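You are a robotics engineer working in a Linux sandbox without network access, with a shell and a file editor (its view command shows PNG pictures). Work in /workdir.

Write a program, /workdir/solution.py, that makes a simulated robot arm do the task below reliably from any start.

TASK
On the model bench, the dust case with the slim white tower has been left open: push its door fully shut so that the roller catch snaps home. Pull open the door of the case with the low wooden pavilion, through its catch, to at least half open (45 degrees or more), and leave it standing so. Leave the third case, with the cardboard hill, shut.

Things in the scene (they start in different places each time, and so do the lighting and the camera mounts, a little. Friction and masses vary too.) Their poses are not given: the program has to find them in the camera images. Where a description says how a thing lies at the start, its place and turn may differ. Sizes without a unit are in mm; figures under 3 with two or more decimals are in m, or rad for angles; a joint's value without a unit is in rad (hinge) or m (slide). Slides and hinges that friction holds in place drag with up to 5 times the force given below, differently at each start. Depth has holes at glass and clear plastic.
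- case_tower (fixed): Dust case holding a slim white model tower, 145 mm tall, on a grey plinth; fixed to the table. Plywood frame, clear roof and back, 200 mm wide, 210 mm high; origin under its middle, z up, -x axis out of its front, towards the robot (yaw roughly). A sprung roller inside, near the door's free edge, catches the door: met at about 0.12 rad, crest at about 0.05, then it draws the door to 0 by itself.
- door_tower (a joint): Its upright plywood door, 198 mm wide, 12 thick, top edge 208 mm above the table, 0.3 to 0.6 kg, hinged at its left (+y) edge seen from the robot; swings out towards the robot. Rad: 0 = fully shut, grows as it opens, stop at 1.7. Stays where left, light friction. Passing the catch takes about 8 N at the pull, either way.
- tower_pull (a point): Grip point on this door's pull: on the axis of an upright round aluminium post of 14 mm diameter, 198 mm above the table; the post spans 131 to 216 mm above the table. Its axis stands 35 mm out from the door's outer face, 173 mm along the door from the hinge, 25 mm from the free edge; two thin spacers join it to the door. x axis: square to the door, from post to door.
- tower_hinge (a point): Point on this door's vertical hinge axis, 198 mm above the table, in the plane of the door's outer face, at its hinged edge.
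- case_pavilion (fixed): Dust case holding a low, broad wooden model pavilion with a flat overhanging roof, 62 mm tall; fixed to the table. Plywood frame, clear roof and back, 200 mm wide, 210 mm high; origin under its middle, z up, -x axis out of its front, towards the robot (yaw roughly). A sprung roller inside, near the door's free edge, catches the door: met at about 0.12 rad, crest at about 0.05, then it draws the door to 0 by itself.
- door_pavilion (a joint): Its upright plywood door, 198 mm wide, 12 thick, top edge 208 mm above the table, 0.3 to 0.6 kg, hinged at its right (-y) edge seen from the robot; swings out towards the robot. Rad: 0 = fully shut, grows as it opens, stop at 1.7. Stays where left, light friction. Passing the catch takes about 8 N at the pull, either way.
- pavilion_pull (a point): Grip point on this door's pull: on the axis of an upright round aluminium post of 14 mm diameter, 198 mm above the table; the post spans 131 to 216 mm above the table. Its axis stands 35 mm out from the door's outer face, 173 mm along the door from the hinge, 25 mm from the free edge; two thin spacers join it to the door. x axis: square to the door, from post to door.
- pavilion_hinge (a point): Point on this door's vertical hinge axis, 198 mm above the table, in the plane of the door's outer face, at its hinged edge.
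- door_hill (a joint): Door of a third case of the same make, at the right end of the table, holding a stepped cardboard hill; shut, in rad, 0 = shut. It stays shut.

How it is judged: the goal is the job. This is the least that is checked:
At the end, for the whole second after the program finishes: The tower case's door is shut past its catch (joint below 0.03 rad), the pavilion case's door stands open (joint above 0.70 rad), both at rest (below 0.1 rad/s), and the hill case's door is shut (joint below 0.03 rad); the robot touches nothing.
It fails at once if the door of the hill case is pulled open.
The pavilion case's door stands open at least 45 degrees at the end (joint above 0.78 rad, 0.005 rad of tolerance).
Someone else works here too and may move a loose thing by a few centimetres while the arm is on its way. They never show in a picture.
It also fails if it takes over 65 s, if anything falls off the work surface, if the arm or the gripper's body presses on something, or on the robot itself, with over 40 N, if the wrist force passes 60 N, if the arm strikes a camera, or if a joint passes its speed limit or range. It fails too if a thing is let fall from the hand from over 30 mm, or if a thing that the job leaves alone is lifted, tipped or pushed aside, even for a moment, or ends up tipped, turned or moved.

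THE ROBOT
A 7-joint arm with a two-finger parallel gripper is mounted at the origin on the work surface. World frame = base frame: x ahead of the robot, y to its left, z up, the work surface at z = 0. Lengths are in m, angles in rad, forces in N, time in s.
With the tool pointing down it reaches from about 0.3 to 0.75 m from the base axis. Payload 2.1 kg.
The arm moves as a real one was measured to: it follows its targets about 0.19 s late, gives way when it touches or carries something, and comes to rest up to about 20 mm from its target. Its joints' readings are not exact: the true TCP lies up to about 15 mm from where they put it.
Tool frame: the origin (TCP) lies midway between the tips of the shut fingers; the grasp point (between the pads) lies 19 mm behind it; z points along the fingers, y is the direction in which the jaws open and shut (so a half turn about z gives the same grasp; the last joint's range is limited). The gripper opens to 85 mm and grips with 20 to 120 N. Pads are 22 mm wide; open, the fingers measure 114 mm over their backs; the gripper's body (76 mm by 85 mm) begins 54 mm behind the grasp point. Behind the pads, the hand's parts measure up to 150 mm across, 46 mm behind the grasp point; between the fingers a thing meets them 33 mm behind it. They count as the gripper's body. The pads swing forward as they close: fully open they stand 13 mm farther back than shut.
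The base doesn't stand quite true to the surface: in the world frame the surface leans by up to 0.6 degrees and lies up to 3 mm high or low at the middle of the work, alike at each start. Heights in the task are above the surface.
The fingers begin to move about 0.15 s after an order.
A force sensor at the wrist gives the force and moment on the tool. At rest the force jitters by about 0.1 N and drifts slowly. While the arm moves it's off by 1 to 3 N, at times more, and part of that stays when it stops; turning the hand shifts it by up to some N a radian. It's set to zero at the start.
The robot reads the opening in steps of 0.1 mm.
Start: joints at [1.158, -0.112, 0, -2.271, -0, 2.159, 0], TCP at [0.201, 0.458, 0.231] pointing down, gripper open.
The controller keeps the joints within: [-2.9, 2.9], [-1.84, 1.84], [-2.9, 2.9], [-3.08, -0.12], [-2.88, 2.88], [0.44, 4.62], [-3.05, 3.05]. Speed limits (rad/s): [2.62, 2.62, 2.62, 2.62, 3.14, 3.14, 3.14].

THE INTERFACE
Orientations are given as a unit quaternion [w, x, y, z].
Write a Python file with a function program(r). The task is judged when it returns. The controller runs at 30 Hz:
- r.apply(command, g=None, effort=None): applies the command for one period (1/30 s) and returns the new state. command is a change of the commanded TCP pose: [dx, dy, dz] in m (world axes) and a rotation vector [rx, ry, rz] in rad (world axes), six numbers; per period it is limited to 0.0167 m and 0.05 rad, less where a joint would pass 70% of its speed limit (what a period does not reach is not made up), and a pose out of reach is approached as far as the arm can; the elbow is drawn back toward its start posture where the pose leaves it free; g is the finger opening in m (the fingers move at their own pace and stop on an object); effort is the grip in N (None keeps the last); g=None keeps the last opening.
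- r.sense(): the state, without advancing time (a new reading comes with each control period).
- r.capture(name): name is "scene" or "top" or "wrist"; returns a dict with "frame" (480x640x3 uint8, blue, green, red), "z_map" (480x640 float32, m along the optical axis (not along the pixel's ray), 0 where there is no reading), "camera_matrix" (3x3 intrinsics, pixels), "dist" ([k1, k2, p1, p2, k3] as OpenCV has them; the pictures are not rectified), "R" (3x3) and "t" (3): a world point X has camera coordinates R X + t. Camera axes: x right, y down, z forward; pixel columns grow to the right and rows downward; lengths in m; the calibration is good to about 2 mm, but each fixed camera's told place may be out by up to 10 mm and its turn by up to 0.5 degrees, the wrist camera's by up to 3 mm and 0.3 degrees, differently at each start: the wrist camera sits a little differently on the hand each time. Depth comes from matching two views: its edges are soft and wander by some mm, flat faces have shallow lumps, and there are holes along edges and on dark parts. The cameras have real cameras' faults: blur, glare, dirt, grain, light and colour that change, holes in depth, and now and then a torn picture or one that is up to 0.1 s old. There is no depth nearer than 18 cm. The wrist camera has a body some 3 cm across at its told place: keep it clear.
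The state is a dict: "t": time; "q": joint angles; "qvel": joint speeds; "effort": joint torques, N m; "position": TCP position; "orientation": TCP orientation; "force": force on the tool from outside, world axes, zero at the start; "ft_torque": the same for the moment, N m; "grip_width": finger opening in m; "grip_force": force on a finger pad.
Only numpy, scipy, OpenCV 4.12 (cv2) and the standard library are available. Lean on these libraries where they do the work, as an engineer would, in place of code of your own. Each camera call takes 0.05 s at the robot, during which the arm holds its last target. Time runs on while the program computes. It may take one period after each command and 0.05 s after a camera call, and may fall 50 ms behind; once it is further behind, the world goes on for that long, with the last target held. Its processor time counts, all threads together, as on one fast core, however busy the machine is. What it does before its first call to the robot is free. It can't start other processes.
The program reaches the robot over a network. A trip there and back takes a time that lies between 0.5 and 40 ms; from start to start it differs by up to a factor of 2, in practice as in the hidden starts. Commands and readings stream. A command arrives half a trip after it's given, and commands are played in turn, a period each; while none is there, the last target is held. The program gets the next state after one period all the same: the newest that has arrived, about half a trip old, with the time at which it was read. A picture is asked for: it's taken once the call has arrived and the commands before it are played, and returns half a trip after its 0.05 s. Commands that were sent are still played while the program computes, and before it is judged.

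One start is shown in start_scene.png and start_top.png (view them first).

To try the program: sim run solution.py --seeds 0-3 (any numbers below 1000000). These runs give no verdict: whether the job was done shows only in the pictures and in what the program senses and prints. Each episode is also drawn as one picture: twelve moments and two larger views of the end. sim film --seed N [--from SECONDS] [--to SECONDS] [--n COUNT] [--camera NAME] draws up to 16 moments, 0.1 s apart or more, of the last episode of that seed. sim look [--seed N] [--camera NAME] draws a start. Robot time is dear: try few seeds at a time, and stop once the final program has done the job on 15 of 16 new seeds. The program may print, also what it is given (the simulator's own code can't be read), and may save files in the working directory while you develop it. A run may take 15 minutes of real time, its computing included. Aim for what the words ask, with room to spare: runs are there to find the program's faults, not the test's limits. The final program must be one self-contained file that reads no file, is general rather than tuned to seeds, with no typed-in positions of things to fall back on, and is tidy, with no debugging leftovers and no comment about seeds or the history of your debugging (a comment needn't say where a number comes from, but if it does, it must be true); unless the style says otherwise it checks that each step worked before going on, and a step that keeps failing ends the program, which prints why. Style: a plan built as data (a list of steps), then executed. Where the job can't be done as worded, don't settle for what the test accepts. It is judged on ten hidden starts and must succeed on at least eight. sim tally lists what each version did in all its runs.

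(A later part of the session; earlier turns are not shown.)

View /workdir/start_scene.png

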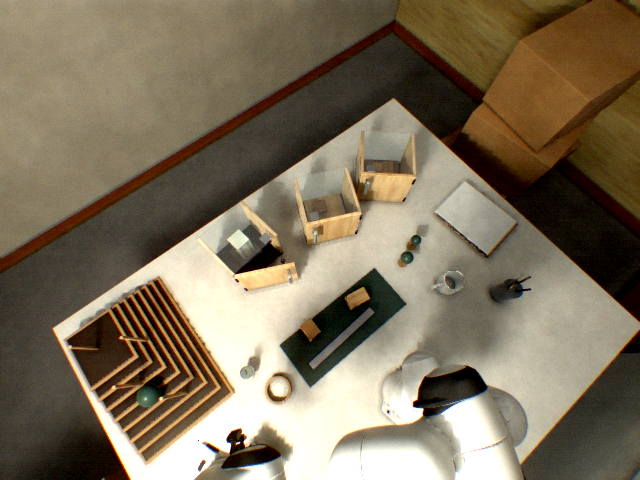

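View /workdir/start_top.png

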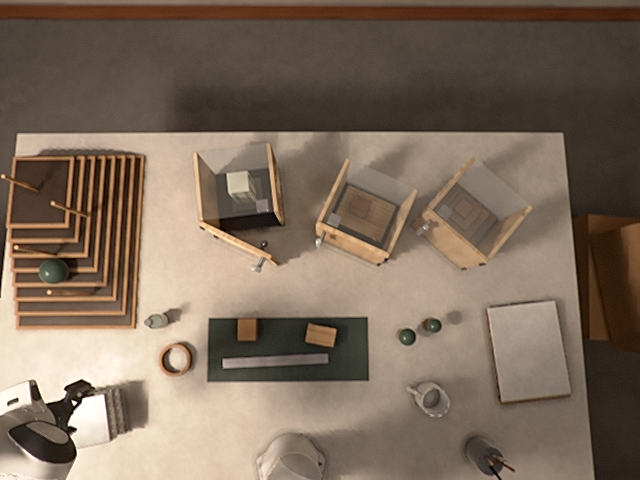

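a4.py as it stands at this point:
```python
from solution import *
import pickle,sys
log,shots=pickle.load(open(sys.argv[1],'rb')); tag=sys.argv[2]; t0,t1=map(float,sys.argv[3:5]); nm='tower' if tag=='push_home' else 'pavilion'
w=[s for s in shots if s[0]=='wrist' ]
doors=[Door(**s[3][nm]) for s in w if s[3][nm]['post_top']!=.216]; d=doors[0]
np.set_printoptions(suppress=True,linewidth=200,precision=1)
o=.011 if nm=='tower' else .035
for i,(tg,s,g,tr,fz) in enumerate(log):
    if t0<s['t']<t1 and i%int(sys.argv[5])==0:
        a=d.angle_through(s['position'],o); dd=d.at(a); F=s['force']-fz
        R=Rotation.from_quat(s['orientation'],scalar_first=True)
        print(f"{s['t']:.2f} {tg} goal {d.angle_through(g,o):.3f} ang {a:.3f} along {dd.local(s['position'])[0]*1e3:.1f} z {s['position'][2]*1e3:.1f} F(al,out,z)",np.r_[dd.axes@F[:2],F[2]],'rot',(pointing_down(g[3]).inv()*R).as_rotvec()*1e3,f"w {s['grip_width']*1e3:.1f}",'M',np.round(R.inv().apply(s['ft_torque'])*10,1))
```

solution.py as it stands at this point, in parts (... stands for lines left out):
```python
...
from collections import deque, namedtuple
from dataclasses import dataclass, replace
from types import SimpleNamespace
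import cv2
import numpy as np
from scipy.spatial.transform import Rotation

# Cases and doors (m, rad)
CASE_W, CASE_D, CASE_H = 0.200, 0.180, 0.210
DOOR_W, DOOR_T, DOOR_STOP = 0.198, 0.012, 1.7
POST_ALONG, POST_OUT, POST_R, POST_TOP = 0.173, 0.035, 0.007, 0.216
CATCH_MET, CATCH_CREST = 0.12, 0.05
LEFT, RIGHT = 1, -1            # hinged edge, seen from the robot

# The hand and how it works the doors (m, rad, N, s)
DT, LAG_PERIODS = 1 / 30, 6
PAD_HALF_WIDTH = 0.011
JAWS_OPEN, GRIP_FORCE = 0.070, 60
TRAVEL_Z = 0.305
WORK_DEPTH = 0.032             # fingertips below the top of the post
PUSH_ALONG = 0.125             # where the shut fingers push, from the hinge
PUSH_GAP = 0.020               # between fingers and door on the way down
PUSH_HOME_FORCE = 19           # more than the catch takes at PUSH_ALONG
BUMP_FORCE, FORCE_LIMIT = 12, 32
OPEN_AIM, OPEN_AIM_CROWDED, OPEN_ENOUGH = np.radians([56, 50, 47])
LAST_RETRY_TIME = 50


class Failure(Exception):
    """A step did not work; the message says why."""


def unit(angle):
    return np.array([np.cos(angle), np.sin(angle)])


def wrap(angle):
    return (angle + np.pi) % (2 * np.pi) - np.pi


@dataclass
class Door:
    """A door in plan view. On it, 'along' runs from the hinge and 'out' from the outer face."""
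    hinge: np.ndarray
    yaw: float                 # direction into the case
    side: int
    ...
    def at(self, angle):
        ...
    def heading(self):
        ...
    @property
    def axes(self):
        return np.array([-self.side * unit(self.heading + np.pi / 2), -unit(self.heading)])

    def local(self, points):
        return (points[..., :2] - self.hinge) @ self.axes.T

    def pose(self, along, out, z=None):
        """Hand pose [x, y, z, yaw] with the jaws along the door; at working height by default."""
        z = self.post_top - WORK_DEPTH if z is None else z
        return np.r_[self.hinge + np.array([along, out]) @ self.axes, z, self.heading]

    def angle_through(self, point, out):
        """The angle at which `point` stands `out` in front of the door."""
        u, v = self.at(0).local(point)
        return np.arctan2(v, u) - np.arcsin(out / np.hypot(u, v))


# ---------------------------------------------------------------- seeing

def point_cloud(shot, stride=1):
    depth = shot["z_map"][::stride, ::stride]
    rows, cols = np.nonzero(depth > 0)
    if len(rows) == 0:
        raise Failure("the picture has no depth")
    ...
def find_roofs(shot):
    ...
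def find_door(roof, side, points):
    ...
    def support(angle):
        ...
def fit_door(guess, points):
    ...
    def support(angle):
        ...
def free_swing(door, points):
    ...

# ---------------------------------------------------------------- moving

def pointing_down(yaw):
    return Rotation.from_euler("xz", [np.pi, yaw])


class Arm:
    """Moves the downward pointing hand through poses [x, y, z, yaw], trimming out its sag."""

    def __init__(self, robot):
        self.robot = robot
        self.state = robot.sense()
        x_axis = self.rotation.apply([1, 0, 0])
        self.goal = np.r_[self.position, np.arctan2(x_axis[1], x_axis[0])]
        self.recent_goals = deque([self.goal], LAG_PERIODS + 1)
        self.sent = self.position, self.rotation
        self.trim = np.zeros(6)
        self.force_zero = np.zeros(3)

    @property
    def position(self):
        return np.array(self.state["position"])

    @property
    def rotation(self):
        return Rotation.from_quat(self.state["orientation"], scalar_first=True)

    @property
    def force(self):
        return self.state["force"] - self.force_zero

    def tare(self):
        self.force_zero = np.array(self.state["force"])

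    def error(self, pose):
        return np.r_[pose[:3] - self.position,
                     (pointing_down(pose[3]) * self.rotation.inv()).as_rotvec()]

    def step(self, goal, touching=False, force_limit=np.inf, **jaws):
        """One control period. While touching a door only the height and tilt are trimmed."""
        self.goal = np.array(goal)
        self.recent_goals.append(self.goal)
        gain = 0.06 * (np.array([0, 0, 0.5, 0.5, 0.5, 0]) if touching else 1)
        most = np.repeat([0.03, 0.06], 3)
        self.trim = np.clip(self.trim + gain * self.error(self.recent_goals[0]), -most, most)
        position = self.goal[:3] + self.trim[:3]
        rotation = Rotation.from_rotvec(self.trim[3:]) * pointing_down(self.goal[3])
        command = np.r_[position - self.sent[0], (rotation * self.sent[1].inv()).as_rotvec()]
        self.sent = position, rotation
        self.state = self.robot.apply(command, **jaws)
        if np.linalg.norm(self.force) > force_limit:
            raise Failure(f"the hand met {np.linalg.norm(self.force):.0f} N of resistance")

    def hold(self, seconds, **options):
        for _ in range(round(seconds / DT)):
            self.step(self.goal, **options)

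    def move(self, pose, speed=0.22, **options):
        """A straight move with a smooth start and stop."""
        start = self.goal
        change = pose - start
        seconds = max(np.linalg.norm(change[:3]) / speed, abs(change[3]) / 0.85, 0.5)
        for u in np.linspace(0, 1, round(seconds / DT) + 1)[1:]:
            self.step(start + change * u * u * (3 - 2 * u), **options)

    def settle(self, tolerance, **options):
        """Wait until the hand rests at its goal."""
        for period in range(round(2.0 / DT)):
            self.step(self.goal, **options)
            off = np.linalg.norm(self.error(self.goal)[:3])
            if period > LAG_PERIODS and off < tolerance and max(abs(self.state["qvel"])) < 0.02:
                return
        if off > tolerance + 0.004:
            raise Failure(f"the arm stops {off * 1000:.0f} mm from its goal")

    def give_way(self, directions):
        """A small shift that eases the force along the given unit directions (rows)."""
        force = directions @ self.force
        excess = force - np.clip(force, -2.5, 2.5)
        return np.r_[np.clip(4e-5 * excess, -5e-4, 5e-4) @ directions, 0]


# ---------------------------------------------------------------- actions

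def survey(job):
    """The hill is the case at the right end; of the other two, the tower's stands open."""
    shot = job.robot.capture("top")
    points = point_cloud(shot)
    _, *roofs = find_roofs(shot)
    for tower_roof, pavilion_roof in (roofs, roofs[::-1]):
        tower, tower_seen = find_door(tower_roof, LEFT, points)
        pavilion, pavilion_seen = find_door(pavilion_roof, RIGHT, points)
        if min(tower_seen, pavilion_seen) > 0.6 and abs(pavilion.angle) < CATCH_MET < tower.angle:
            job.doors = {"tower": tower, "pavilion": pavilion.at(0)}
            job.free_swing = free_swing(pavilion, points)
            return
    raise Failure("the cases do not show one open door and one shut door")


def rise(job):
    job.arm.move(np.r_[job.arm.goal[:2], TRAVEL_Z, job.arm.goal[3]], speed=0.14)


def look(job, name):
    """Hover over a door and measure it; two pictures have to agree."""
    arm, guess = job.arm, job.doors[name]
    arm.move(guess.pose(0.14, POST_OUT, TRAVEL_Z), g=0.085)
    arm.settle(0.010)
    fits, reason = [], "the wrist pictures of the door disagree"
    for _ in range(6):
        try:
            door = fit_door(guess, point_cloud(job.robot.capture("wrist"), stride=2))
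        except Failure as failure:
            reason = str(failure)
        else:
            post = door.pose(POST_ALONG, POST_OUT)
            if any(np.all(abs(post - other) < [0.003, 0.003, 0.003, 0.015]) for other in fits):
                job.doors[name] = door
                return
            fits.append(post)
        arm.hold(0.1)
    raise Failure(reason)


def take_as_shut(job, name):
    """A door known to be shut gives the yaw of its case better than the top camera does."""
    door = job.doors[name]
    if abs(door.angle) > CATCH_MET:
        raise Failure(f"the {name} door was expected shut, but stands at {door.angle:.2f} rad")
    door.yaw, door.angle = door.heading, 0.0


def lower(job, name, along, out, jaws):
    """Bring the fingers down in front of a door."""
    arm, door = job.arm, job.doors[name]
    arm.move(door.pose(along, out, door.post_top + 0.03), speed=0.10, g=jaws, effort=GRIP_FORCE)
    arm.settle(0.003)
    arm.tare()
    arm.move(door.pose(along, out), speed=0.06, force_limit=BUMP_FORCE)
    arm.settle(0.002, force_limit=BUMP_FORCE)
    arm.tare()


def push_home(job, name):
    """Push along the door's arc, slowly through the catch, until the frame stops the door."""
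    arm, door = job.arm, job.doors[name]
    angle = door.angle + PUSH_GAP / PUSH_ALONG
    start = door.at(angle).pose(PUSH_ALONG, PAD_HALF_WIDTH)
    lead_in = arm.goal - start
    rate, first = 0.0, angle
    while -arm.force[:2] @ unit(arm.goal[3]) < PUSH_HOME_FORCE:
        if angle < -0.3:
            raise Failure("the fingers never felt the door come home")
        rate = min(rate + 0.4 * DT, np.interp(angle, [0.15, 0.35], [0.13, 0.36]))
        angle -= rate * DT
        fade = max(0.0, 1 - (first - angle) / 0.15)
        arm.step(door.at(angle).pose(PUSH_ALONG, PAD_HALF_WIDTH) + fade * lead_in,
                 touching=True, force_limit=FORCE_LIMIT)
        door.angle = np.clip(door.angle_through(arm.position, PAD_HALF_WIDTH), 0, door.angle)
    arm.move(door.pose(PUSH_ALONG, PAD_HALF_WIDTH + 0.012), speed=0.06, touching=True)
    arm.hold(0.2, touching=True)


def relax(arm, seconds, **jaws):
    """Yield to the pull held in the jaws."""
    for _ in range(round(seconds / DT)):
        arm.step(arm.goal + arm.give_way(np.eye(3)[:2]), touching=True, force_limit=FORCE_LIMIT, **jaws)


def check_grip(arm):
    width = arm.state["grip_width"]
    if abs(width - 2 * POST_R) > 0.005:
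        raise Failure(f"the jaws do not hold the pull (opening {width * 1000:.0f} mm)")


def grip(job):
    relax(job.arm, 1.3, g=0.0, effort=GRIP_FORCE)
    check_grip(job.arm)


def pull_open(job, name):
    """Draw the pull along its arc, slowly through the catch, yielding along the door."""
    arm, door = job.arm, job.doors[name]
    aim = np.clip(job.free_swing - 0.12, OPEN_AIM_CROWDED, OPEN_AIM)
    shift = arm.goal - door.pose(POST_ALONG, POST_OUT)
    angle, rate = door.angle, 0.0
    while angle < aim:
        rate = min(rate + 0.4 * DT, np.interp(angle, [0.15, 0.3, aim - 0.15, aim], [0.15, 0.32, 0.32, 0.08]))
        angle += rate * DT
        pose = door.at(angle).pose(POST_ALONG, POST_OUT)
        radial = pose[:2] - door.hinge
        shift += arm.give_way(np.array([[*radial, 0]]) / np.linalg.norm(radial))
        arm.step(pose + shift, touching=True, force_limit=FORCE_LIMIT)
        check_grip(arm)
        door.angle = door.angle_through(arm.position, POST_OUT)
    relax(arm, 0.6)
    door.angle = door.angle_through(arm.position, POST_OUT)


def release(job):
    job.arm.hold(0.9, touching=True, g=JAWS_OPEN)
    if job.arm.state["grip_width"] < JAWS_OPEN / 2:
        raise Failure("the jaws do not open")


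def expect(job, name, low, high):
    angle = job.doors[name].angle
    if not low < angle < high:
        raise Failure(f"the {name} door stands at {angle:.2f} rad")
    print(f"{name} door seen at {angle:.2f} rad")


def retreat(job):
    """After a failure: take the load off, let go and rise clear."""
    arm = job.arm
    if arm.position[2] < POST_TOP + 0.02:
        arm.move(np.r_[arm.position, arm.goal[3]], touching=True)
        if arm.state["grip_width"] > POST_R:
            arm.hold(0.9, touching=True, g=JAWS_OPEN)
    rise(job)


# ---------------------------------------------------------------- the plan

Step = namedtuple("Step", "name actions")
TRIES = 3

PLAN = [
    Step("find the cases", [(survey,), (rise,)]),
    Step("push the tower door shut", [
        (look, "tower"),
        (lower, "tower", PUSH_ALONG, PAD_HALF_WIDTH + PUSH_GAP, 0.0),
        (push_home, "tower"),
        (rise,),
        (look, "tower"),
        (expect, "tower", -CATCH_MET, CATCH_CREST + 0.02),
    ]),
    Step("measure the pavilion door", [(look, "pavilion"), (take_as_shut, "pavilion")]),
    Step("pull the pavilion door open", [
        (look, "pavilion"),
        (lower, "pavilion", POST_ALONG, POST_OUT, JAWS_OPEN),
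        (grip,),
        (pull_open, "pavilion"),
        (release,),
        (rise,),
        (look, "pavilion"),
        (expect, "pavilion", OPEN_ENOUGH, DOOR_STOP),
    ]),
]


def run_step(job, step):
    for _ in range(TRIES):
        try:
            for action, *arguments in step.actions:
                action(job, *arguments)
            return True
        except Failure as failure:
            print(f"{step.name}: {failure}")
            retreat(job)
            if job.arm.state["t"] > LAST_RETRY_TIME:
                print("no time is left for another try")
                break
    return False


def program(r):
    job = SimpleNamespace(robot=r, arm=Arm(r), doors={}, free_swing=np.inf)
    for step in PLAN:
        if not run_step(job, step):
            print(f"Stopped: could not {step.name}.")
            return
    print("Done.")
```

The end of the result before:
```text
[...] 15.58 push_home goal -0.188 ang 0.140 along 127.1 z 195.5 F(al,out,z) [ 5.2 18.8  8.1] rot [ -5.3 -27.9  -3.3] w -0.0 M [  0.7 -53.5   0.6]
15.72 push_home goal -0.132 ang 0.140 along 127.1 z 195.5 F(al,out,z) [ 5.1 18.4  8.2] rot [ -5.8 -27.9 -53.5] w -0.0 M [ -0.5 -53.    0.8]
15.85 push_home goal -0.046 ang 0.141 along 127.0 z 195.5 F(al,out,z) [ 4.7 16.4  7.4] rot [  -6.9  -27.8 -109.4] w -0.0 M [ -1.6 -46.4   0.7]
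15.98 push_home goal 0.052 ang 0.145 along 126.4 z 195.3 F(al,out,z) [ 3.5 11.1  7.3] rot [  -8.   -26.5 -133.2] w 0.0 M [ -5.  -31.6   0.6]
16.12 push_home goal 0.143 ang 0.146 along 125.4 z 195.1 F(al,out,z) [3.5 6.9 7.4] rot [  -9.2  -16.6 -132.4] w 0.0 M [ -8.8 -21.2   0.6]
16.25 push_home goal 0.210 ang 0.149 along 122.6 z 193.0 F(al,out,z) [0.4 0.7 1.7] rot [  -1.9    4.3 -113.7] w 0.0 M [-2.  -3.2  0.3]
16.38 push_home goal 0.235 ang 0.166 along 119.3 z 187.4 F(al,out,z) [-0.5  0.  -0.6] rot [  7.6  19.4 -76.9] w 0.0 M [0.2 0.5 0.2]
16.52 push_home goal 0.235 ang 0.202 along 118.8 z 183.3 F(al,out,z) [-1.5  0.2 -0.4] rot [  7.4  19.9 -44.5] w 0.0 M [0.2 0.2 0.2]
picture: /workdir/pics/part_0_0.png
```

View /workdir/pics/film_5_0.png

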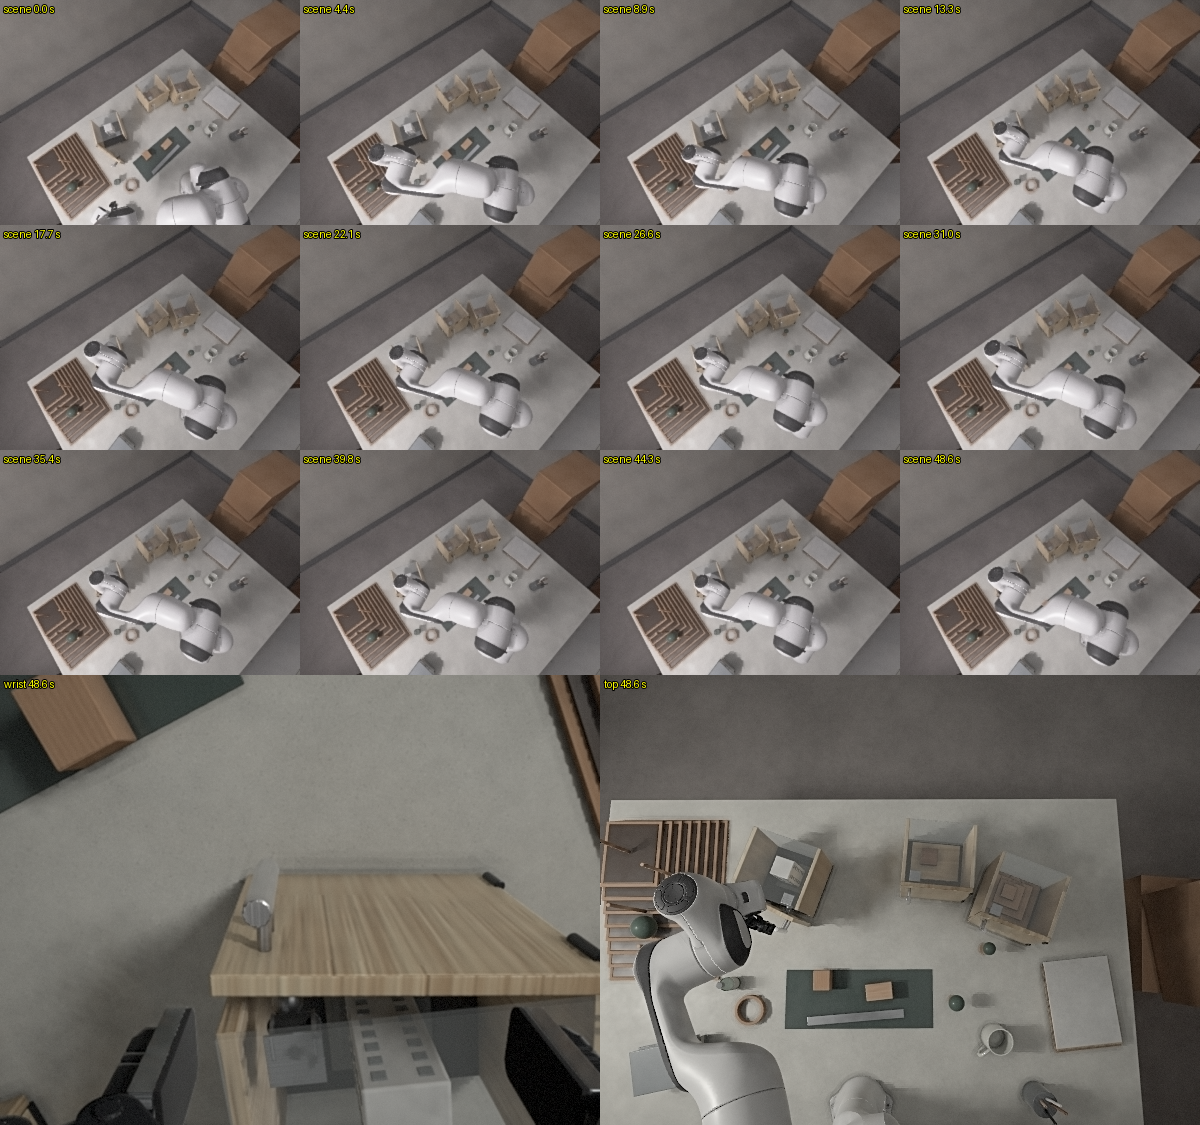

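```bash
cd /workdir; cat > a5.py <<'E'
from solution import *
import pickle,sys
log,shots=pickle.load(open(sys.argv[1],'rb')); t0,t1=map(float,sys.argv[2:4])
np.set_printoptions(suppress=True,linewidth=200,precision=1)
for i,(tg,s,g,tr,fz) in enumerate(log):
    if t0<s['t']<t1 and i%6==0:
        print(f"{s['t']:.2f} {tg}",g[:3]*1e3,'err',(g[:3]-s['position'])*1e3,'lagerr',(log[max(i-6,0)][2][:3]-s['position'])*1e3,'trim',tr*1e3,f"{max(abs(s['qvel'])):.3f}")
E
python3 a5.py data/r3244_84512.pkl 0 12
```

```text
1.02 rise [200.3 457.4 227.8] err [-0.  -0.   0.8] lagerr [-0.  -0.   0.8] trim [ 0.   0.   0.   0.5 -0.2  0. ] 0.002
1.23 rise [200.3 457.4 255.8] err [-0.1 -0.2 28.4] lagerr [-0.1 -0.2  0.4] trim [-0.  -0.   0.   3.3 -1.4  0. ] 0.021
1.43 rise [200.3 457.4 294.1] err [-1.8 -4.2 49.2] lagerr [-1.8 -4.2 10.9] trim [-0.3 -0.7  3.5  4.  -1.7  0. ] 0.436
1.62 look [200.7 456.6 305. ] err [-1.8 -5.7 16.8] lagerr [-2.1 -4.9  5.9] trim [-1.1 -2.4  9.6  2.6 -1.1  0. ] 0.461
1.82 look [205.8 444.7 305. ] err [  4.2 -14.6  -9.2] lagerr [-0.9 -2.7 -9.2] trim [-1.7 -3.9 10.  -2.3  1.  -0.1] 0.121
2.02 look [216.3 420.2 305. ] err [  9.3 -30.1 -10.1] lagerr [ -1.2  -5.6 -10.1] trim [-1.6 -5.9  6.2 -7.9  3.2 -3.2] 0.111
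2.23 look [231.4 385.  305. ] err [ 10.4 -42.7  -3.1] lagerr [-4.7 -7.5 -3.1] trim [ -1.9  -9.8   3.6  -9.6   2.5 -10.4] 0.299
2.42 look [250.3 340.9 305. ] err [ 10.9 -48.3  -0.1] lagerr [-8.  -4.3 -0.1] trim [ -3.2 -14.3   3.1  -7.7  -1.3 -18.2] 0.432
2.62 look [272.2 289.9 305. ] err [ 12.9 -48.8  -1.8] lagerr [-9.   2.2 -1.8] trim [ -5.2 -17.5   2.9  -4.3  -4.9 -24.4] 0.529
2.83 look [296.3 233.9 305. ] err [ 16.  -47.   -3.5] lagerr [-8.1  9.  -3.5] trim [ -7.  -18.7   1.9  -1.4  -7.  -29. ] 0.499
3.02 look [321.7 174.7 305. ] err [ 19.3 -45.2  -3.3] lagerr [-6.1 14.  -3.3] trim [ -8.2 -18.    0.7  -0.2  -7.6 -32.4] 0.543
3.23 look [347.6 114.2 305. ] err [ 22.4 -44.5  -2.1] lagerr [-3.5 16.  -2.1] trim [ -8.5 -16.2  -0.3  -0.9  -6.6 -33.6] 0.583
3.42 look [373.3  54.4 305. ] err [ 26.1 -44.2  -0.3] lagerr [ 0.4 15.7 -0.3] trim [ -7.8 -14.1  -0.9  -2.8  -3.5 -30.3] 0.571
3.62 look [397.9  -2.9 305. ] err [ 35.1 -43.    2.1] lagerr [10.5 14.4  2.1] trim [ -4.6 -12.2  -0.5  -4.7  -1.2 -23.4] 0.519
3.83 look [420.6 -55.8 305. ] err [ 36.3 -42.   -0.5] lagerr [13.6 10.9 -0.5] trim [  1.5 -10.9  -0.1  -8.2  -0.2 -17.7] 0.431
4.03 look [ 440.6 -102.4  305. ] err [ 29.  -36.4  -1.9] lagerr [ 9.  10.2 -1.9] trim [  7.2 -10.4  -0.6 -11.5   2.7 -14.2] 0.572
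4.22 look [ 457.  -140.8  305. ] err [ 20.2 -29.2  -0.7] lagerr [ 3.8  9.2 -0.7] trim [ 10.8  -9.6  -1.1  -8.8   5.3 -12.5] 0.593
4.42 look [ 469.2 -169.1  305. ] err [ 11.5 -20.9   1. ] lagerr [-0.6  7.4  1. ] trim [ 12.5  -8.9  -1.1  -4.3   5.  -11. ] 0.503
4.62 look [ 476.2 -185.4  305. ] err [ 2.8 -9.4  2.2] lagerr [-4.2  6.9  2.2] trim [12.4 -8.1 -0.5  0.   2.1 -8.7] 0.347
4.83 look [ 477.6 -188.7  305. ] err [-4.7  4.8  3.1] lagerr [-6.2  8.1  3.1] trim [11.  -6.4  0.4  3.8 -1.2 -5.1] 0.184
5.03 look [ 477.6 -188.7  305. ] err [-7.3  8.   2.8] lagerr [-7.3  8.   2.8] trim [ 8.7 -3.6  1.5  7.3 -4.2 -0.1] 0.166
5.22 look [ 477.6 -188.7  305. ] err [-8.4  5.3  2. ] lagerr [-8.4  5.3  2. ] trim [ 5.9 -1.1  2.4 10.5 -6.6  4.9] 0.156
5.42 look [ 477.6 -188.7  305. ] err [-8.8  4.3  1.3] lagerr [-8.8  4.3  1.3] trim [ 2.8  0.6  3.  13.5 -8.4  8.4] 0.142
5.62 look [ 477.6 -188.7  305. ] err [-8.8  4.4  0. ] lagerr [-8.8  4.4  0. ] trim [-0.4  2.1  3.3 16.2 -9.6 10.5] 0.131
5.83 look [ 477.6 -188.7  305. ] err [-7.5  3.9 -1.2] lagerr [-7.5  3.9 -1.2] trim [-3.5  3.7  3.1 18.5 -9.6 11.9] 0.122
6.03 look [ 477.6 -188.7  305. ] err [-4.6  2.3 -1.1] lagerr [-4.6  2.3 -1.1] trim [-5.7  4.8  2.7 19.9 -9.1 12.6] 0.111
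6.22 look [ 477.6 -188.7  305. ] err [-2.   0.8 -0.8] lagerr [-2.   0.8 -0.8] trim [-7.   5.4  2.3 20.3 -8.8 12.8] 0.102
6.42 look [ 477.6 -188.7  305. ] err [-0.3 -0.  -0.5] lagerr [-0.3 -0.  -0.5] trim [-7.4  5.6  2.1 19.9 -8.6 12.8] 0.096
6.62 look [ 477.6 -188.7  305. ] err [ 0.3 -0.4 -0.2] lagerr [ 0.3 -0.4 -0.2] trim [-7.4  5.5  1.9 19.3 -8.7 12.7] 0.088
6.90 look [ 477.6 -188.7  305. ] err [ 0.6 -0.5 -0.2] lagerr [ 0.6 -0.5 -0.2] trim [-7.2  5.3  1.9 18.5 -9.  12.5] 0.060
7.17 lower [ 480.6 -191.2  293.4] err [  3.8  -3.1 -11.7] lagerr [ 0.8 -0.5 -0.1] trim [-7.   5.1  1.8 17.8 -9.3 12.3] 0.049
7.37 lower [ 487.6 -197.1  266.7] err [ 12.4  -8.7 -31.3] lagerr [ 5.4 -2.9 -4.6] trim [ -6.    4.5   0.8  16.4 -10.2  12. ] 0.244
7.57 lower [ 490.6 -199.7  255.2] err [ 10.9  -6.3 -18.6] lagerr [ 7.9 -3.8 -7. ] trim [-3.1  2.9 -3.3 14.4 -9.9 10.4] 0.326
7.77 lower [ 490.6 -199.7  255.2] err [ 5.9 -2.   3.8] lagerr [ 5.9 -2.   3.8] trim [ -0.2   1.6  -5.2  12.7 -10.5   9.1] 0.151
7.97 lower [ 490.6 -199.7  255.2] err [ 4.1 -1.5  8.9] lagerr [ 4.1 -1.5  8.9] trim [  1.6   1.   -2.6  11.3 -13.8   8.7] 0.059
8.17 lower [ 490.6 -199.7  255.2] err [ 2.1 -0.9  6.6] lagerr [ 2.1 -0.9  6.6] trim [  2.8   0.6   0.3  10.2 -16.6   8.5] 0.055
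8.37 lower [ 490.6 -199.7  255.2] err [-0.1  0.1  3.8] lagerr [-0.1  0.1  3.8] trim [  3.2   0.4   2.2   9.9 -17.3   8.4] 0.052
8.57 lower [ 490.6 -199.7  255.2] err [-1.4  0.6  2.2] lagerr [-1.4  0.6  2.2] trim [  2.9   0.5   3.3  10.3 -16.4   8.5] 0.048
8.77 lower [ 490.6 -199.7  255.2] err [-1.9  0.8  1.5] lagerr [-1.9  0.8  1.5] trim [  2.3   0.8   4.   11.  -14.6   8.7] 0.043
8.97 lower [ 490.6 -199.7  255.2] err [-2.2  0.9  1.2] lagerr [-2.2  0.9  1.2] trim [  1.6   1.1   4.5  11.9 -12.5   9. ] 0.039
9.17 lower [ 490.6 -199.7  255.2] err [-2.2  0.9  1.1] lagerr [-2.2  0.9  1.1] trim [  0.8   1.4   4.9  12.9 -10.3   9.3] 0.039
9.37 lower [ 490.6 -199.7  255.2] err [-2.3  0.9  1. ] lagerr [-2.3  0.9  1. ] trim [-0.   1.7  5.3 13.9 -7.9  9.8] 0.034
9.57 lower [ 490.6 -199.7  255. ] err [-2.3  0.9  0.8] lagerr [-2.3  0.9  1. ] trim [-0.8  2.   5.6 14.9 -5.6 10.2] 0.032
9.77 lower [ 490.6 -199.7  247.1] err [-2.3  0.9 -7.1] lagerr [-2.3  0.9  0.8] trim [-1.7  2.4  6.  15.9 -3.2 10.4] 0.031
9.97 lower [ 490.6 -199.7  231.6] err [ -1.6   0.5 -21.4] lagerr [-1.6  0.5 -5.9] trim [-2.4  2.7  4.9 16.8 -0.9 10.6] 0.038
10.17 lower [ 490.6 -199.7  213.8] err [  2.6  -1.2 -26.9] lagerr [ 2.6 -1.2 -9.1] trim [-2.3  2.6  1.1 16.2 -1.5 10.5] 0.201
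10.37 lower [ 490.6 -199.7  199.2] err [  2.7  -1.3 -19. ] lagerr [ 2.7 -1.3 -4.4] trim [-1.3  2.1 -2.7 14.3 -5.1 10.3] 0.296
10.57 lower [ 490.6 -199.7  193.2] err [ 2.  -1.  -4.4] lagerr [ 2.  -1.   1.7] trim [-0.5  1.7 -4.1 12.5 -8.9  9.8] 0.194
10.77 lower [ 490.6 -199.7  193.2] err [ 1.2 -0.4  4.5] lagerr [ 1.2 -0.4  4.5] trim [  0.1   1.4  -3.4  11.1 -12.8   9.5] 0.038
10.97 lower [ 490.6 -199.7  193.2] err [0.1 0.1 4.4] lagerr [0.1 0.1 4.4] trim [  0.4   1.3  -1.8   9.9 -16.    9.3] 0.020
11.17 lower [ 490.6 -199.7  193.2] err [-0.5  0.3  4.2] lagerr [-0.5  0.3  4.2] trim [  0.3   1.4  -0.2   9.2 -18.1   9.2] 0.018
11.37 lower [ 490.6 -199.7  193.2] err [-0.7  0.4  4.1] lagerr [-0.7  0.4  4.1] trim [  0.1   1.5   1.3   8.6 -19.6   9. ] 0.018
11.57 lower [ 490.6 -199.7  193.2] err [-0.9  0.4  3.5] lagerr [-0.9  0.4  3.5] trim [ -0.2   1.7   2.7   8.1 -20.7   8.9] 0.018
11.77 lower [ 490.6 -199.7  193.2] err [-1.4  0.5  1.9] lagerr [-1.4  0.5  1.9] trim [ -0.6   1.8   3.7   7.8 -21.2   8.7] 0.016
11.97 push_home [ 490.7 -199.7  193.2] err [-1.5  0.6  0.5] lagerr [-1.7  0.6  0.5] trim [ -0.9   1.9   4.2   7.8 -20.8   8.6] 0.014
```

```bash
cd /workdir; cat > p.py <<'E'
s=open('solution.py').read()
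a=s.index('# The hand and how'); b=s.index('class Failure')
s=s[:a]+'''# The hand and how it works the doors (m, rad, N, s)
DT, LAG_PERIODS = 1 / 30, 6
JAWS_OPEN, GRIP_FORCE = 0.065, 90
TRAVEL_Z = 0.305
WORK_DEPTH = 0.033             # fingertips below the top of the post
BUMP_FORCE, HOME_FORCE, FORCE_LIMIT = 12, 8, 38
OPEN_AIM, OPEN_AIM_CROWDED, OPEN_ENOUGH = np.radians([57, 51, 47])
LAST_RETRY_TIME = 47


'''+s[b:]
a=s.index('    def pose(self'); b=s.index('# ---------------------------------------------------------------- seeing')
s=s[:a]+'''    @property
    def post(self):
        return self.hinge + np.array([POST_ALONG, POST_OUT]) @ self.axes

    def hand_pose(self, z):
        """[x, y, z, yaw] on the post's axis, with the jaws opening along the door."""
        return np.r_[self.post, z, self.heading]

    def angle_with_post_at(self, point):
        along, out = self.at(0).local(point)
        return np.arctan2(out, along) - np.arctan2(POST_OUT, POST_ALONG)


'''+s[b:]
a=s.index('class Arm'); 
s=s[:a]+'''class Arm:
    """Moves the downward pointing hand through poses [x, y, z, yaw], trimming out its sag."""

    def __init__(self, robot):
        self.robot = robot
        self.state = robot.sense()
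        x_axis = self.rotation.apply([1, 0, 0])
        self.goal = np.r_[self.position, np.arctan2(x_axis[1], x_axis[0])]
        self.recent_goals = deque([self.goal], LAG_PERIODS + 1)
        self.recent_positions = deque([self.position], LAG_PERIODS + 1)
        self.sent = self.position, self.rotation
        self.trim = np.zeros(6)
        self.force_zero = np.zeros(3)

    @property
    def position(self):
        return np.array(self.state["position"])

    @property
    def rotation(self):
        return Rotation.from_quat(self.state["orientation"], scalar_first=True)

    @property
    def speed(self):
        return np.linalg.norm(self.position - self.recent_positions[0]) / (LAG_PERIODS * DT)

    @property
    def force(self):
        return self.state["force"] - self.force_zero

    def tare(self):
        self.force_zero = np.array(self.state["force"])

    def error(self, pose):
        return np.r_[pose[:3] - self.position,
                     (pointing_down(pose[3]) * self.rotation.inv()).as_rotvec()]

    def step(self, goal, touching=False, force_limit=np.inf, **jaws):
        """One control period. The trim learns only from slow, free motion."""
        self.goal = np.array(goal)
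        self.recent_goals.append(self.goal)
        due = self.recent_goals[0]
        if not touching and np.linalg.norm(self.goal[:3] - due[:3]) < 0.02:
            most = np.repeat([0.03, 0.06], 3)
            self.trim = np.clip(self.trim + 0.06 * self.error(due), -most, most)
        position = self.goal[:3] + self.trim[:3]
        rotation = Rotation.from_rotvec(self.trim[3:]) * pointing_down(self.goal[3])
        command = np.r_[position - self.sent[0], (rotation * self.sent[1].inv()).as_rotvec()]
        self.sent = position, rotation
        self.state = self.robot.apply(command, **jaws)
        self.recent_positions.append(self.position)
        if np.linalg.norm(self.force) > force_limit:
            raise Failure(f"the hand met {np.linalg.norm(self.force):.0f} N of resistance")

    def hold(self, seconds, **options):
        for _ in range(round(seconds / DT)):
            self.step(self.goal, **options)

    def move(self, pose, speed=0.25, **options):
        """A straight move with a smooth start and stop."""
        start = self.goal
        change = pose - start
        seconds = max(np.linalg.norm(change[:3]) / speed, abs(change[3]) / 0.85, 0.5)
        for u in np.linspace(0, 1, round(seconds / DT) + 1)[1:]:
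            self.step(start + change * u * u * (3 - 2 * u), **options)

    def settle(self, tolerance, **options):
        """Wait until the hand rests within `tolerance` of its goal (twice that in height)."""
        for period in range(round(2.5 / DT)):
            self.step(self.goal, **options)
            off = np.linalg.norm(self.error(self.goal)[:3] * [1, 1, 0.5])
            if period > LAG_PERIODS and off < tolerance and self.speed < 0.012:
                return
        if off > tolerance + 0.003:
            raise Failure(f"the arm stops {off * 1000:.0f} mm from its goal")

    def give_way(self, directions):
        """A small change of pose that eases the force along the given unit directions (rows)."""
        force = directions @ self.force
        excess = force - np.clip(force, -2.5, 2.5)
        return np.r_[np.clip(1e-4 * excess, -7e-4, 7e-4) @ directions, 0]


class HeldDoor:
    """Swings a door by its gripped pull.

    The arm is soft, so at the catch its goal runs well ahead of the door. That lead is laid
    along the tangent at the door's true angle, and the hand turns only as the door does.
    """

    def __init__(self, arm, door):
        self.arm, self.door = arm, door
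        self.asked = door.angle
        self.rate = 0.0
        self.bias = door.angle_with_post_at(arm.position) - door.angle
        self.shift = arm.goal - door.hand_pose(0)

    @property
    def opening_direction(self):
        radial = (self.door.post - self.door.hinge) / POST_RADIUS
        return self.door.side * np.array([-radial[1], radial[0], 0])

    def step(self, rate):
        """One control period, easing the swing toward `rate` (rad/s, positive opens)."""
        arm, door = self.arm, self.door
        self.rate += np.clip(rate - self.rate, -0.8 * DT, 0.8 * DT)
        self.asked += self.rate * DT
        tangent, up = self.opening_direction, np.array([0, 0, 1])
        self.shift += arm.give_way(np.array([np.cross(tangent, up), up]))
        lead = np.r_[POST_RADIUS * (self.asked - door.angle) * tangent, 0]
        arm.step(door.hand_pose(0) + lead + self.shift, touching=True, force_limit=FORCE_LIMIT)
        door.angle = door.angle_with_post_at(arm.position) - self.bias
        check_grip(arm)
        if abs(self.asked - door.angle) > 0.8:
            raise Failure("the door does not follow the hand")


def check_grip(arm):
    width = arm.state["grip_width"]
    if abs(width - 2 * POST_R) > 0.005:
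        raise Failure(f"the jaws do not hold the pull (opening {width * 1000:.0f} mm)")


# ---------------------------------------------------------------- actions

def survey(job):
    """The hill is the case at the right end; of the other two, the tower's stands open."""
    shot = job.robot.capture("top")
    points = point_cloud(shot)
    _, *roofs = find_roofs(shot)
    for tower_roof, pavilion_roof in (roofs, roofs[::-1]):
        tower, tower_seen = find_door(tower_roof, LEFT, points)
        pavilion, pavilion_seen = find_door(pavilion_roof, RIGHT, points)
        if min(tower_seen, pavilion_seen) > 0.6 and abs(pavilion.angle) < CATCH_MET < tower.angle:
            job.doors = {"tower": tower, "pavilion": pavilion.at(0)}
            job.free_swing = free_swing(pavilion, points)
            return
    raise Failure("the cases do not show one open door and one shut door")


def rise(job):
    job.arm.move(np.r_[job.arm.goal[:2], TRAVEL_Z, job.arm.goal[3]], speed=0.13)


def look(job, name):
    """Hover over a door's pull and measure the door; two pictures have to agree."""
    arm, guess = job.arm, job.doors[name]
    arm.move(guess.hand_pose(TRAVEL_Z), g=0.085)
    arm.settle(0.012)
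    poses, reason = [], "the wrist pictures of the door disagree"
    for _ in range(6):
        try:
            door = fit_door(guess, point_cloud(job.robot.capture("wrist"), stride=2))
        except Failure as failure:
            reason = str(failure)
        else:
            pose = door.hand_pose(door.post_top)
            if any(np.all(abs(pose - other) < [0.002, 0.002, 0.003, 0.015]) for other in poses):
                job.doors[name] = door
                return
            poses.append(pose)
        arm.hold(0.1)
    raise Failure(reason)


def take_as_shut(job, name):
    """A door known to be shut gives the yaw of its case better than the top camera does."""
    door = job.doors[name]
    if abs(door.angle) > CATCH_MET:
        raise Failure(f"the {name} door was expected shut, but stands at {door.angle:.2f} rad")
    door.yaw, door.angle = door.heading, 0.0


def straddle(job, name):
    """Bring the open jaws down on either side of a door's post."""
    arm, door = job.arm, job.doors[name]
    arm.move(door.hand_pose(door.post_top + 0.02), speed=0.09, g=JAWS_OPEN, effort=GRIP_FORCE)
    arm.settle(0.006)
    arm.tare()
    arm.move(door.hand_pose(door.post_top - WORK_DEPTH), speed=0.055, force_limit=BUMP_FORCE)
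    arm.settle(0.0025, force_limit=BUMP_FORCE)
    arm.tare()


def relax(arm, seconds, **jaws):
    """Yield to the pull between the jaws."""
    for _ in range(round(seconds / DT)):
        arm.step(arm.goal + arm.give_way(np.eye(3)), touching=True, force_limit=FORCE_LIMIT, **jaws)


def grip(job):
    relax(job.arm, 1.1, g=0.0, effort=GRIP_FORCE)
    check_grip(job.arm)


def push_shut(job, name):
    """Push the door through its catch until it presses on the frame."""
    arm, door = job.arm, job.doors[name]
    held = HeldDoor(arm, door)
    periods_home = 0
    while periods_home < LAG_PERIODS:
        past_crest = door.angle < CATCH_CREST - 0.01
        pressing = arm.force @ held.opening_direction > HOME_FORCE
        home = past_crest and pressing
        held.step(0 if home else -np.interp(held.asked, [0.15, 0.35], [0.17, 0.35]))
        periods_home = periods_home + 1 if home else 0


def pull_open(job, name):
    """Pull the door through its catch and on, as far as there is room."""
    door = job.doors[name]
    aim = np.clip(job.free_swing - 0.12, OPEN_AIM_CROWDED, OPEN_AIM)
    held = HeldDoor(job.arm, door)
    while door.angle < aim - 0.02:
        held.step(np.interp(door.angle, [CATCH_MET, 0.25, aim - 0.25, aim - 0.05], [0.17, 0.35, 0.35, 0.08]))


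def release(job):
    """Take the load off the pull, then open the jaws."""
    arm = job.arm
    arm.move(np.r_[arm.position, arm.goal[3]], speed=0.07, touching=True)
    relax(arm, 0.4)
    arm.hold(0.7, touching=True, g=JAWS_OPEN)
    if arm.state["grip_width"] < JAWS_OPEN / 2:
        raise Failure("the jaws do not open")


def expect(job, name, low, high):
    angle = job.doors[name].angle
    if not low < angle < high:
        raise Failure(f"the {name} door stands at {angle:.2f} rad")
    print(f"{name} door seen at {angle:.2f} rad")


def retreat(job):
    """After a failure: take the load off, let go and rise clear."""
    arm = job.arm
    if arm.position[2] < POST_TOP + 0.03:
        arm.move(np.r_[arm.position, arm.goal[3]], speed=0.1, touching=True)
        arm.hold(0.9, touching=True, g=JAWS_OPEN)
    rise(job)


# ---------------------------------------------------------------- the plan

Step = namedtuple("Step", "name actions")
TRIES = 3

PLAN = [
    Step("find the cases", [(survey,), (rise,)]),
    Step("push the tower door shut", [
        (look, "tower"),
        (straddle, "tower"),
        (grip,),
        (push_shut, "tower"),
        (release,),
        (rise,),
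        (look, "tower"),
        (expect, "tower", -CATCH_MET, CATCH_CREST),
    ]),
    Step("measure the pavilion door", [(look, "pavilion"), (take_as_shut, "pavilion")]),
    Step("pull the pavilion door open", [
        (look, "pavilion"),
        (straddle, "pavilion"),
        (grip,),
        (pull_open, "pavilion"),
        (release,),
        (rise,),
        (look, "pavilion"),
        (expect, "pavilion", OPEN_ENOUGH, DOOR_STOP),
    ]),
]


'''+s[s.index('def run_step'):]
s=s.replace("CATCH_MET, CATCH_CREST =","POST_RADIUS = np.hypot(POST_ALONG, POST_OUT)\nCATCH_MET, CATCH_CREST =").replace("POST_RADIUS","SWING_RADIUS")
s=s.replace('''def wrap(angle):
    return (angle + np.pi) % (2 * np.pi) - np.pi


''','')
open('solution.py','w').write(s)
E
python3 p.py; sed -i "s/push_home/push_shut/; s/,'release')/)/" dbg.py
sed -i "s/push_home/push_shut/; s/d.angle_through(s\['position'\],o)/d.angle_with_post_at(s['position'])/; s/d.angle_through(g,o)/d.angle_with_post_at(g)/; s/d=doors\[0\]/d=doors[0 if nm=='tower' else -1]/" a4.py
cat solution.py dbg.py > t.py; sim run t.py --seeds 0
```

```text
seed 0: ran (34.28 s, 1.11 s of it while the program computed)
  peaks (forces smoothed over 0.04 s; joint_speed as a share of its limit): {'wrist_N': 49.97, 'joint_speed': 0.57}
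  printed:
    0.0 survey F 0.0 err [0. 0. 0.] free 1.93 tower 0.94
    5.1 look F 3.7 err [-4.3  2.5  0.5] hinge [0.6185 0.341 ] yaw -0.349 ang 0.965 top 0.2246
    8.3 straddle F 3.3 err [2.  1.  1.9] 
    9.4 grip F 7.0 err [ 1.9 -1.1  0.6] 
    push the tower door shut: the door does not follow the hand
    14.8 look F 1.5 err [-0.1 -0.8  0.4] hinge [0.6177 0.3418] yaw -0.349 ang 1.464 top 0.2252
    18.1 straddle F 1.5 err [1.7 1.6 0.1] 
    19.2 grip F 17.4 err [ 1.7 -2.3  0.1] 
    push the tower door shut: the hand met 42 N of resistance
    23.9 look F 1.6 err [ 0.9  1.6 -0.5] hinge [0.6176 0.3422] yaw -0.349 ang 1.699 top 0.2258
    27.9 straddle F 1.7 err [-0.3  2.5  0.3] 
    29.0 grip F 14.7 err [-0.7 -1.3  1.5] 
    push the tower door shut: the hand met 39 N of resistance
    Stopped: could not push the tower door shut.
    data/r5739_110555.pkl
seed 0 drawn, picture: /workdir/pics/film_6_0.png
1 run
```

```bash
cd /workdir; sed -i 's/return self.door.side \* np.array(\[-radial\[1\], radial\[0\], 0\])/return self.door.side * np.array([radial[1], -radial[0], 0])/' solution.py; python3 a4.py data/r5739_110555.pkl push_shut 8.3 9.5 2;python3 a4.py data/r5739_110555.pkl push_shut 18.1 19.3 2; cat solution.py dbg.py > t.py; sim run t.py --seeds 0
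```

```text
8.33 grip goal 0.965 ang 0.962 along 174.6 z 190.1 F(al,out,z) [ 0.2 -0.5  0.5] rot [ 3.6 -1.8  6.5] w 65.0 M [0.8 0.8 0.2]
8.40 grip goal 0.965 ang 0.963 along 174.2 z 190.6 F(al,out,z) [ 0.3 -0.1  0.3] rot [ 4.6 -2.2  6.5] w 65.0 M [0.8 0.8 0.1]
8.47 grip goal 0.965 ang 0.964 along 173.9 z 190.9 F(al,out,z) [ 0.2 -0.1  0. ] rot [ 5.2 -2.6  6.5] w 61.4 M [0.9 0.8 0.2]
8.53 grip goal 0.965 ang 0.965 along 173.8 z 191.1 F(al,out,z) [-0.1  0.  -0. ] rot [ 5.5 -2.7  6.5] w 51.9 M [0.8 0.7 0.2]
8.60 grip goal 0.965 ang 0.965 along 173.8 z 191.1 F(al,out,z) [ 0.  -0.1 -0. ] rot [ 5.6 -2.8  6.5] w 41.9 M [0.9 0.8 0.3]
8.67 grip goal 0.965 ang 0.965 along 173.8 z 191.1 F(al,out,z) [ 0.1 -0.1 -0.1] rot [ 5.6 -2.9  6.5] w 31.8 M [0.9 0.8 0.2]
8.73 grip goal 0.965 ang 0.965 along 173.8 z 191.1 F(al,out,z) [-0.1 -0.1 -0. ] rot [ 5.6 -2.9  6.4] w 21.8 M [0.8 0.8 0.2]
8.80 grip goal 0.965 ang 0.968 along 175.5 z 191.2 F(al,out,z) [ 0.1 -0.4  0.3] rot [ 0.9 -4.1  7.1] w 12.4 M [6.  3.6 0.8]
8.87 grip goal 0.965 ang 0.972 along 175.3 z 191.4 F(al,out,z) [ 2.8 -0.6 -0.8] rot [ 2.3 -4.8  6. ] w 11.8 M [0.5 3.4 1.6]
8.93 grip goal 0.965 ang 0.972 along 175.3 z 191.3 F(al,out,z) [ 2.8 -0.1 -0.2] rot [ 2.3 -4.8  6. ] w 11.8 M [-0.3  2.2  1.5]
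9.00 grip goal 0.965 ang 0.972 along 175.3 z 191.3 F(al,out,z) [ 3.  -0.2  0.5] rot [ 2.3 -4.8  6. ] w 11.8 M [-0.8  2.3  1.5]
9.07 grip goal 0.965 ang 0.972 along 175.3 z 191.3 F(al,out,z) [ 3.  -0.3  0.5] rot [ 2.2 -4.9  6. ] w 11.8 M [-0.8  2.2  1.5]
9.13 grip goal 0.965 ang 0.972 along 175.3 z 191.3 F(al,out,z) [ 3.  -0.3  0.5] rot [ 2.2 -4.9  6. ] w 11.8 M [-0.8  2.4  1.4]
9.20 grip goal 0.965 ang 0.972 along 175.3 z 191.3 F(al,out,z) [ 3.  -0.3  0.4] rot [ 2.2 -4.9  6. ] w 11.8 M [-0.8  2.4  1.5]
9.27 grip goal 0.965 ang 0.972 along 175.3 z 191.3 F(al,out,z) [ 3.  -0.4  0.6] rot [ 2.2 -5.   6. ] w 11.8 M [-0.7  2.5  1.4]
9.33 grip goal 0.965 ang 0.972 along 175.3 z 191.3 F(al,out,z) [ 3.  -0.3  0.6] rot [ 2.2 -5.   6. ] w 11.8 M [-0.7  2.5  1.4]
9.40 push_shut goal 0.966 ang 0.972 along 175.3 z 191.3 F(al,out,z) [ 3.  -0.4  0.6] rot [ 2.2 -5.1  6. ] w 11.8 M [-0.7  2.7  1.4]
9.47 push_shut goal 0.971 ang 0.972 along 175.3 z 191.3 F(al,out,z) [ 3.1 -0.5  0.6] rot [ 2.1 -5.1  5.9] w 11.8 M [-0.6  2.8  1.4]
18.13 grip goal 1.467 ang 1.456 along 174.9 z 192.3 F(al,out,z) [-0.   0.2 -0.2] rot [ 2.7 -4.  -5.2] w 65.0 M [1.2 0.5 0.1]
18.20 grip goal 1.467 ang 1.458 along 174.7 z 192.6 F(al,out,z) [ 0.  -0.2 -0.5] rot [ 3.1 -4.7 -5.2] w 65.0 M [1.1 0.5 0.1]
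18.27 grip goal 1.467 ang 1.460 along 174.5 z 192.6 F(al,out,z) [ 0.1 -0.1 -0.4] rot [ 3.4 -5.1 -5.2] w 65.0 M [1.1 0.6 0.2]
18.33 grip goal 1.467 ang 1.462 along 174.4 z 192.6 F(al,out,z) [-0.2 -0.2 -0.3] rot [ 3.5 -5.2 -5.2] w 56.8 M [1.2 0.7 0.2]
18.40 grip goal 1.467 ang 1.463 along 174.4 z 192.5 F(al,out,z) [-0.2 -0.2 -0.4] rot [ 3.5 -5.2 -5.2] w 46.9 M [1.2 0.7 0.2]
18.47 grip goal 1.467 ang 1.463 along 174.4 z 192.3 F(al,out,z) [-0.2 -0.3 -0.4] rot [ 3.4 -5.1 -5.3] w 36.9 M [1.2 0.7 0.2]
18.53 grip goal 1.467 ang 1.463 along 174.3 z 192.2 F(al,out,z) [-0.1 -0.2 -0.1] rot [ 3.3 -5.  -5.2] w 26.8 M [1.2 0.7 0.2]
18.60 grip goal 1.467 ang 1.464 along 175.1 z 192.2 F(al,out,z) [15.6 -0.6  7.7] rot [ 1.4 -5.5 -4.8] w 16.9 M [-42.9  -2.8  -0.1]
18.67 grip goal 1.466 ang 1.473 along 177.0 z 192.6 F(al,out,z) [ 1.  -0.9  1.3] rot [ 6.  -4.7 -7.7] w 11.8 M [6.4 3.4 1.2]
18.73 grip goal 1.466 ang 1.473 along 177.0 z 192.7 F(al,out,z) [ 1.6 -0.1 -0.7] rot [ 8.  -3.5 -6.2] w 11.8 M [3.1 1.  0.9]
18.80 grip goal 1.466 ang 1.473 along 177.0 z 192.7 F(al,out,z) [ 2.  -0.  -0.4] rot [ 8.  -3.5 -6.2] w 11.8 M [1.9 0.5 0.9]
18.87 grip goal 1.466 ang 1.473 along 177.0 z 192.7 F(al,out,z) [ 1.8 -0.2 -0.2] rot [ 8.  -3.5 -6.3] w 11.8 M [2.3 0.8 0.9]
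18.93 grip goal 1.466 ang 1.473 along 177.0 z 192.6 F(al,out,z) [ 1.7 -0.2 -0.3] rot [ 8.  -3.5 -6.2] w 11.8 M [2.7 0.9 0.9]
19.00 grip goal 1.466 ang 1.473 along 177.0 z 192.7 F(al,out,z) [ 1.8 -0.4 -0.3] rot [ 8.  -3.5 -6.3] w 11.8 M [2.5 0.8 0.9]
19.07 grip goal 1.466 ang 1.473 along 177.0 z 192.7 F(al,out,z) [ 1.8 -0.2 -0.3] rot [ 8.  -3.5 -6.3] w 11.8 M [2.4 0.8 0.9]
19.13 grip goal 1.466 ang 1.473 along 177.0 z 192.7 F(al,out,z) [ 1.7 -0.2 -0.3] rot [ 8.  -3.5 -6.2] w 11.8 M [2.5 0.9 1. ]
19.20 grip goal 1.466 ang 1.473 along 177.0 z 192.7 F(al,out,z) [ 1.7 -0.3 -0.3] rot [ 8.  -3.5 -6.3] w 11.8 M [2.5 0.8 0.9]
19.27 push_shut goal 1.468 ang 1.473 along 177.0 z 192.7 F(al,out,z) [ 1.8 -0.2 -0.3] rot [ 8.  -3.5 -6.3] w 11.8 M [2.5 0.8 0.9]
seed 0: ran (34.76 s, 1.26 s of it while the program computed)
  peaks (forces smoothed over 0.04 s; joint_speed as a share of its limit): {'wrist_N': 21.12, 'joint_speed': 0.32}
  printed:
    0.0 survey F 0.0 err [0. 0. 0.] free 1.93 tower 0.94
    5.1 look F 3.7 err [-4.3  2.5  0.5] hinge [0.6185 0.341 ] yaw -0.349 ang 0.965 top 0.2246
    8.3 straddle F 3.3 err [2.  1.  1.9] 
    9.4 grip F 7.0 err [ 1.9 -1.1  0.6] 
    14.7 push_shut F 31.2 err [ 36.  -22.6   2.7] ang -0.009 w 0.0118
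    16.4 release F 19.3 err [-3.7 -4.2 -0.3] 
    18.2 look F 1.8 err [ 1.9  0.2 -0.7] hinge [0.6186 0.3407] yaw -0.349 ang 0.001 top 0.2247
    tower door seen at 0.00 rad
    20.5 look F 4.0 err [-1.4  0.3 -0.4] hinge [ 0.6012 -0.3273] yaw -0.105 ang -0.001 top 0.2253
    21.5 look F 1.8 err [-4.6  1.2  0.5] hinge [ 0.6011 -0.3274] yaw -0.106 ang -0.001 top 0.2249
    24.1 straddle F 2.4 err [-0.1 -0.8  4.5] 
    25.2 grip F 14.1 err [-2.6 -1.7  4.6] 
    29.8 pull_open F 21.0 err [-10.   -7.7   6. ] ang 0.978 w 0.0121
    31.4 release F 4.8 err [0.  0.5 1.4] 
    33.2 look F 2.5 err [ 1.4 -1.3 -0.6] hinge [ 0.5988 -0.3285] yaw -0.106 ang 0.993 top 0.2233
    pavilion door seen at 0.99 rad
    Done.
    data/r6619_110555.pkl
seed 0 drawn, picture: /workdir/pics/film_7_0.png
1 run
```

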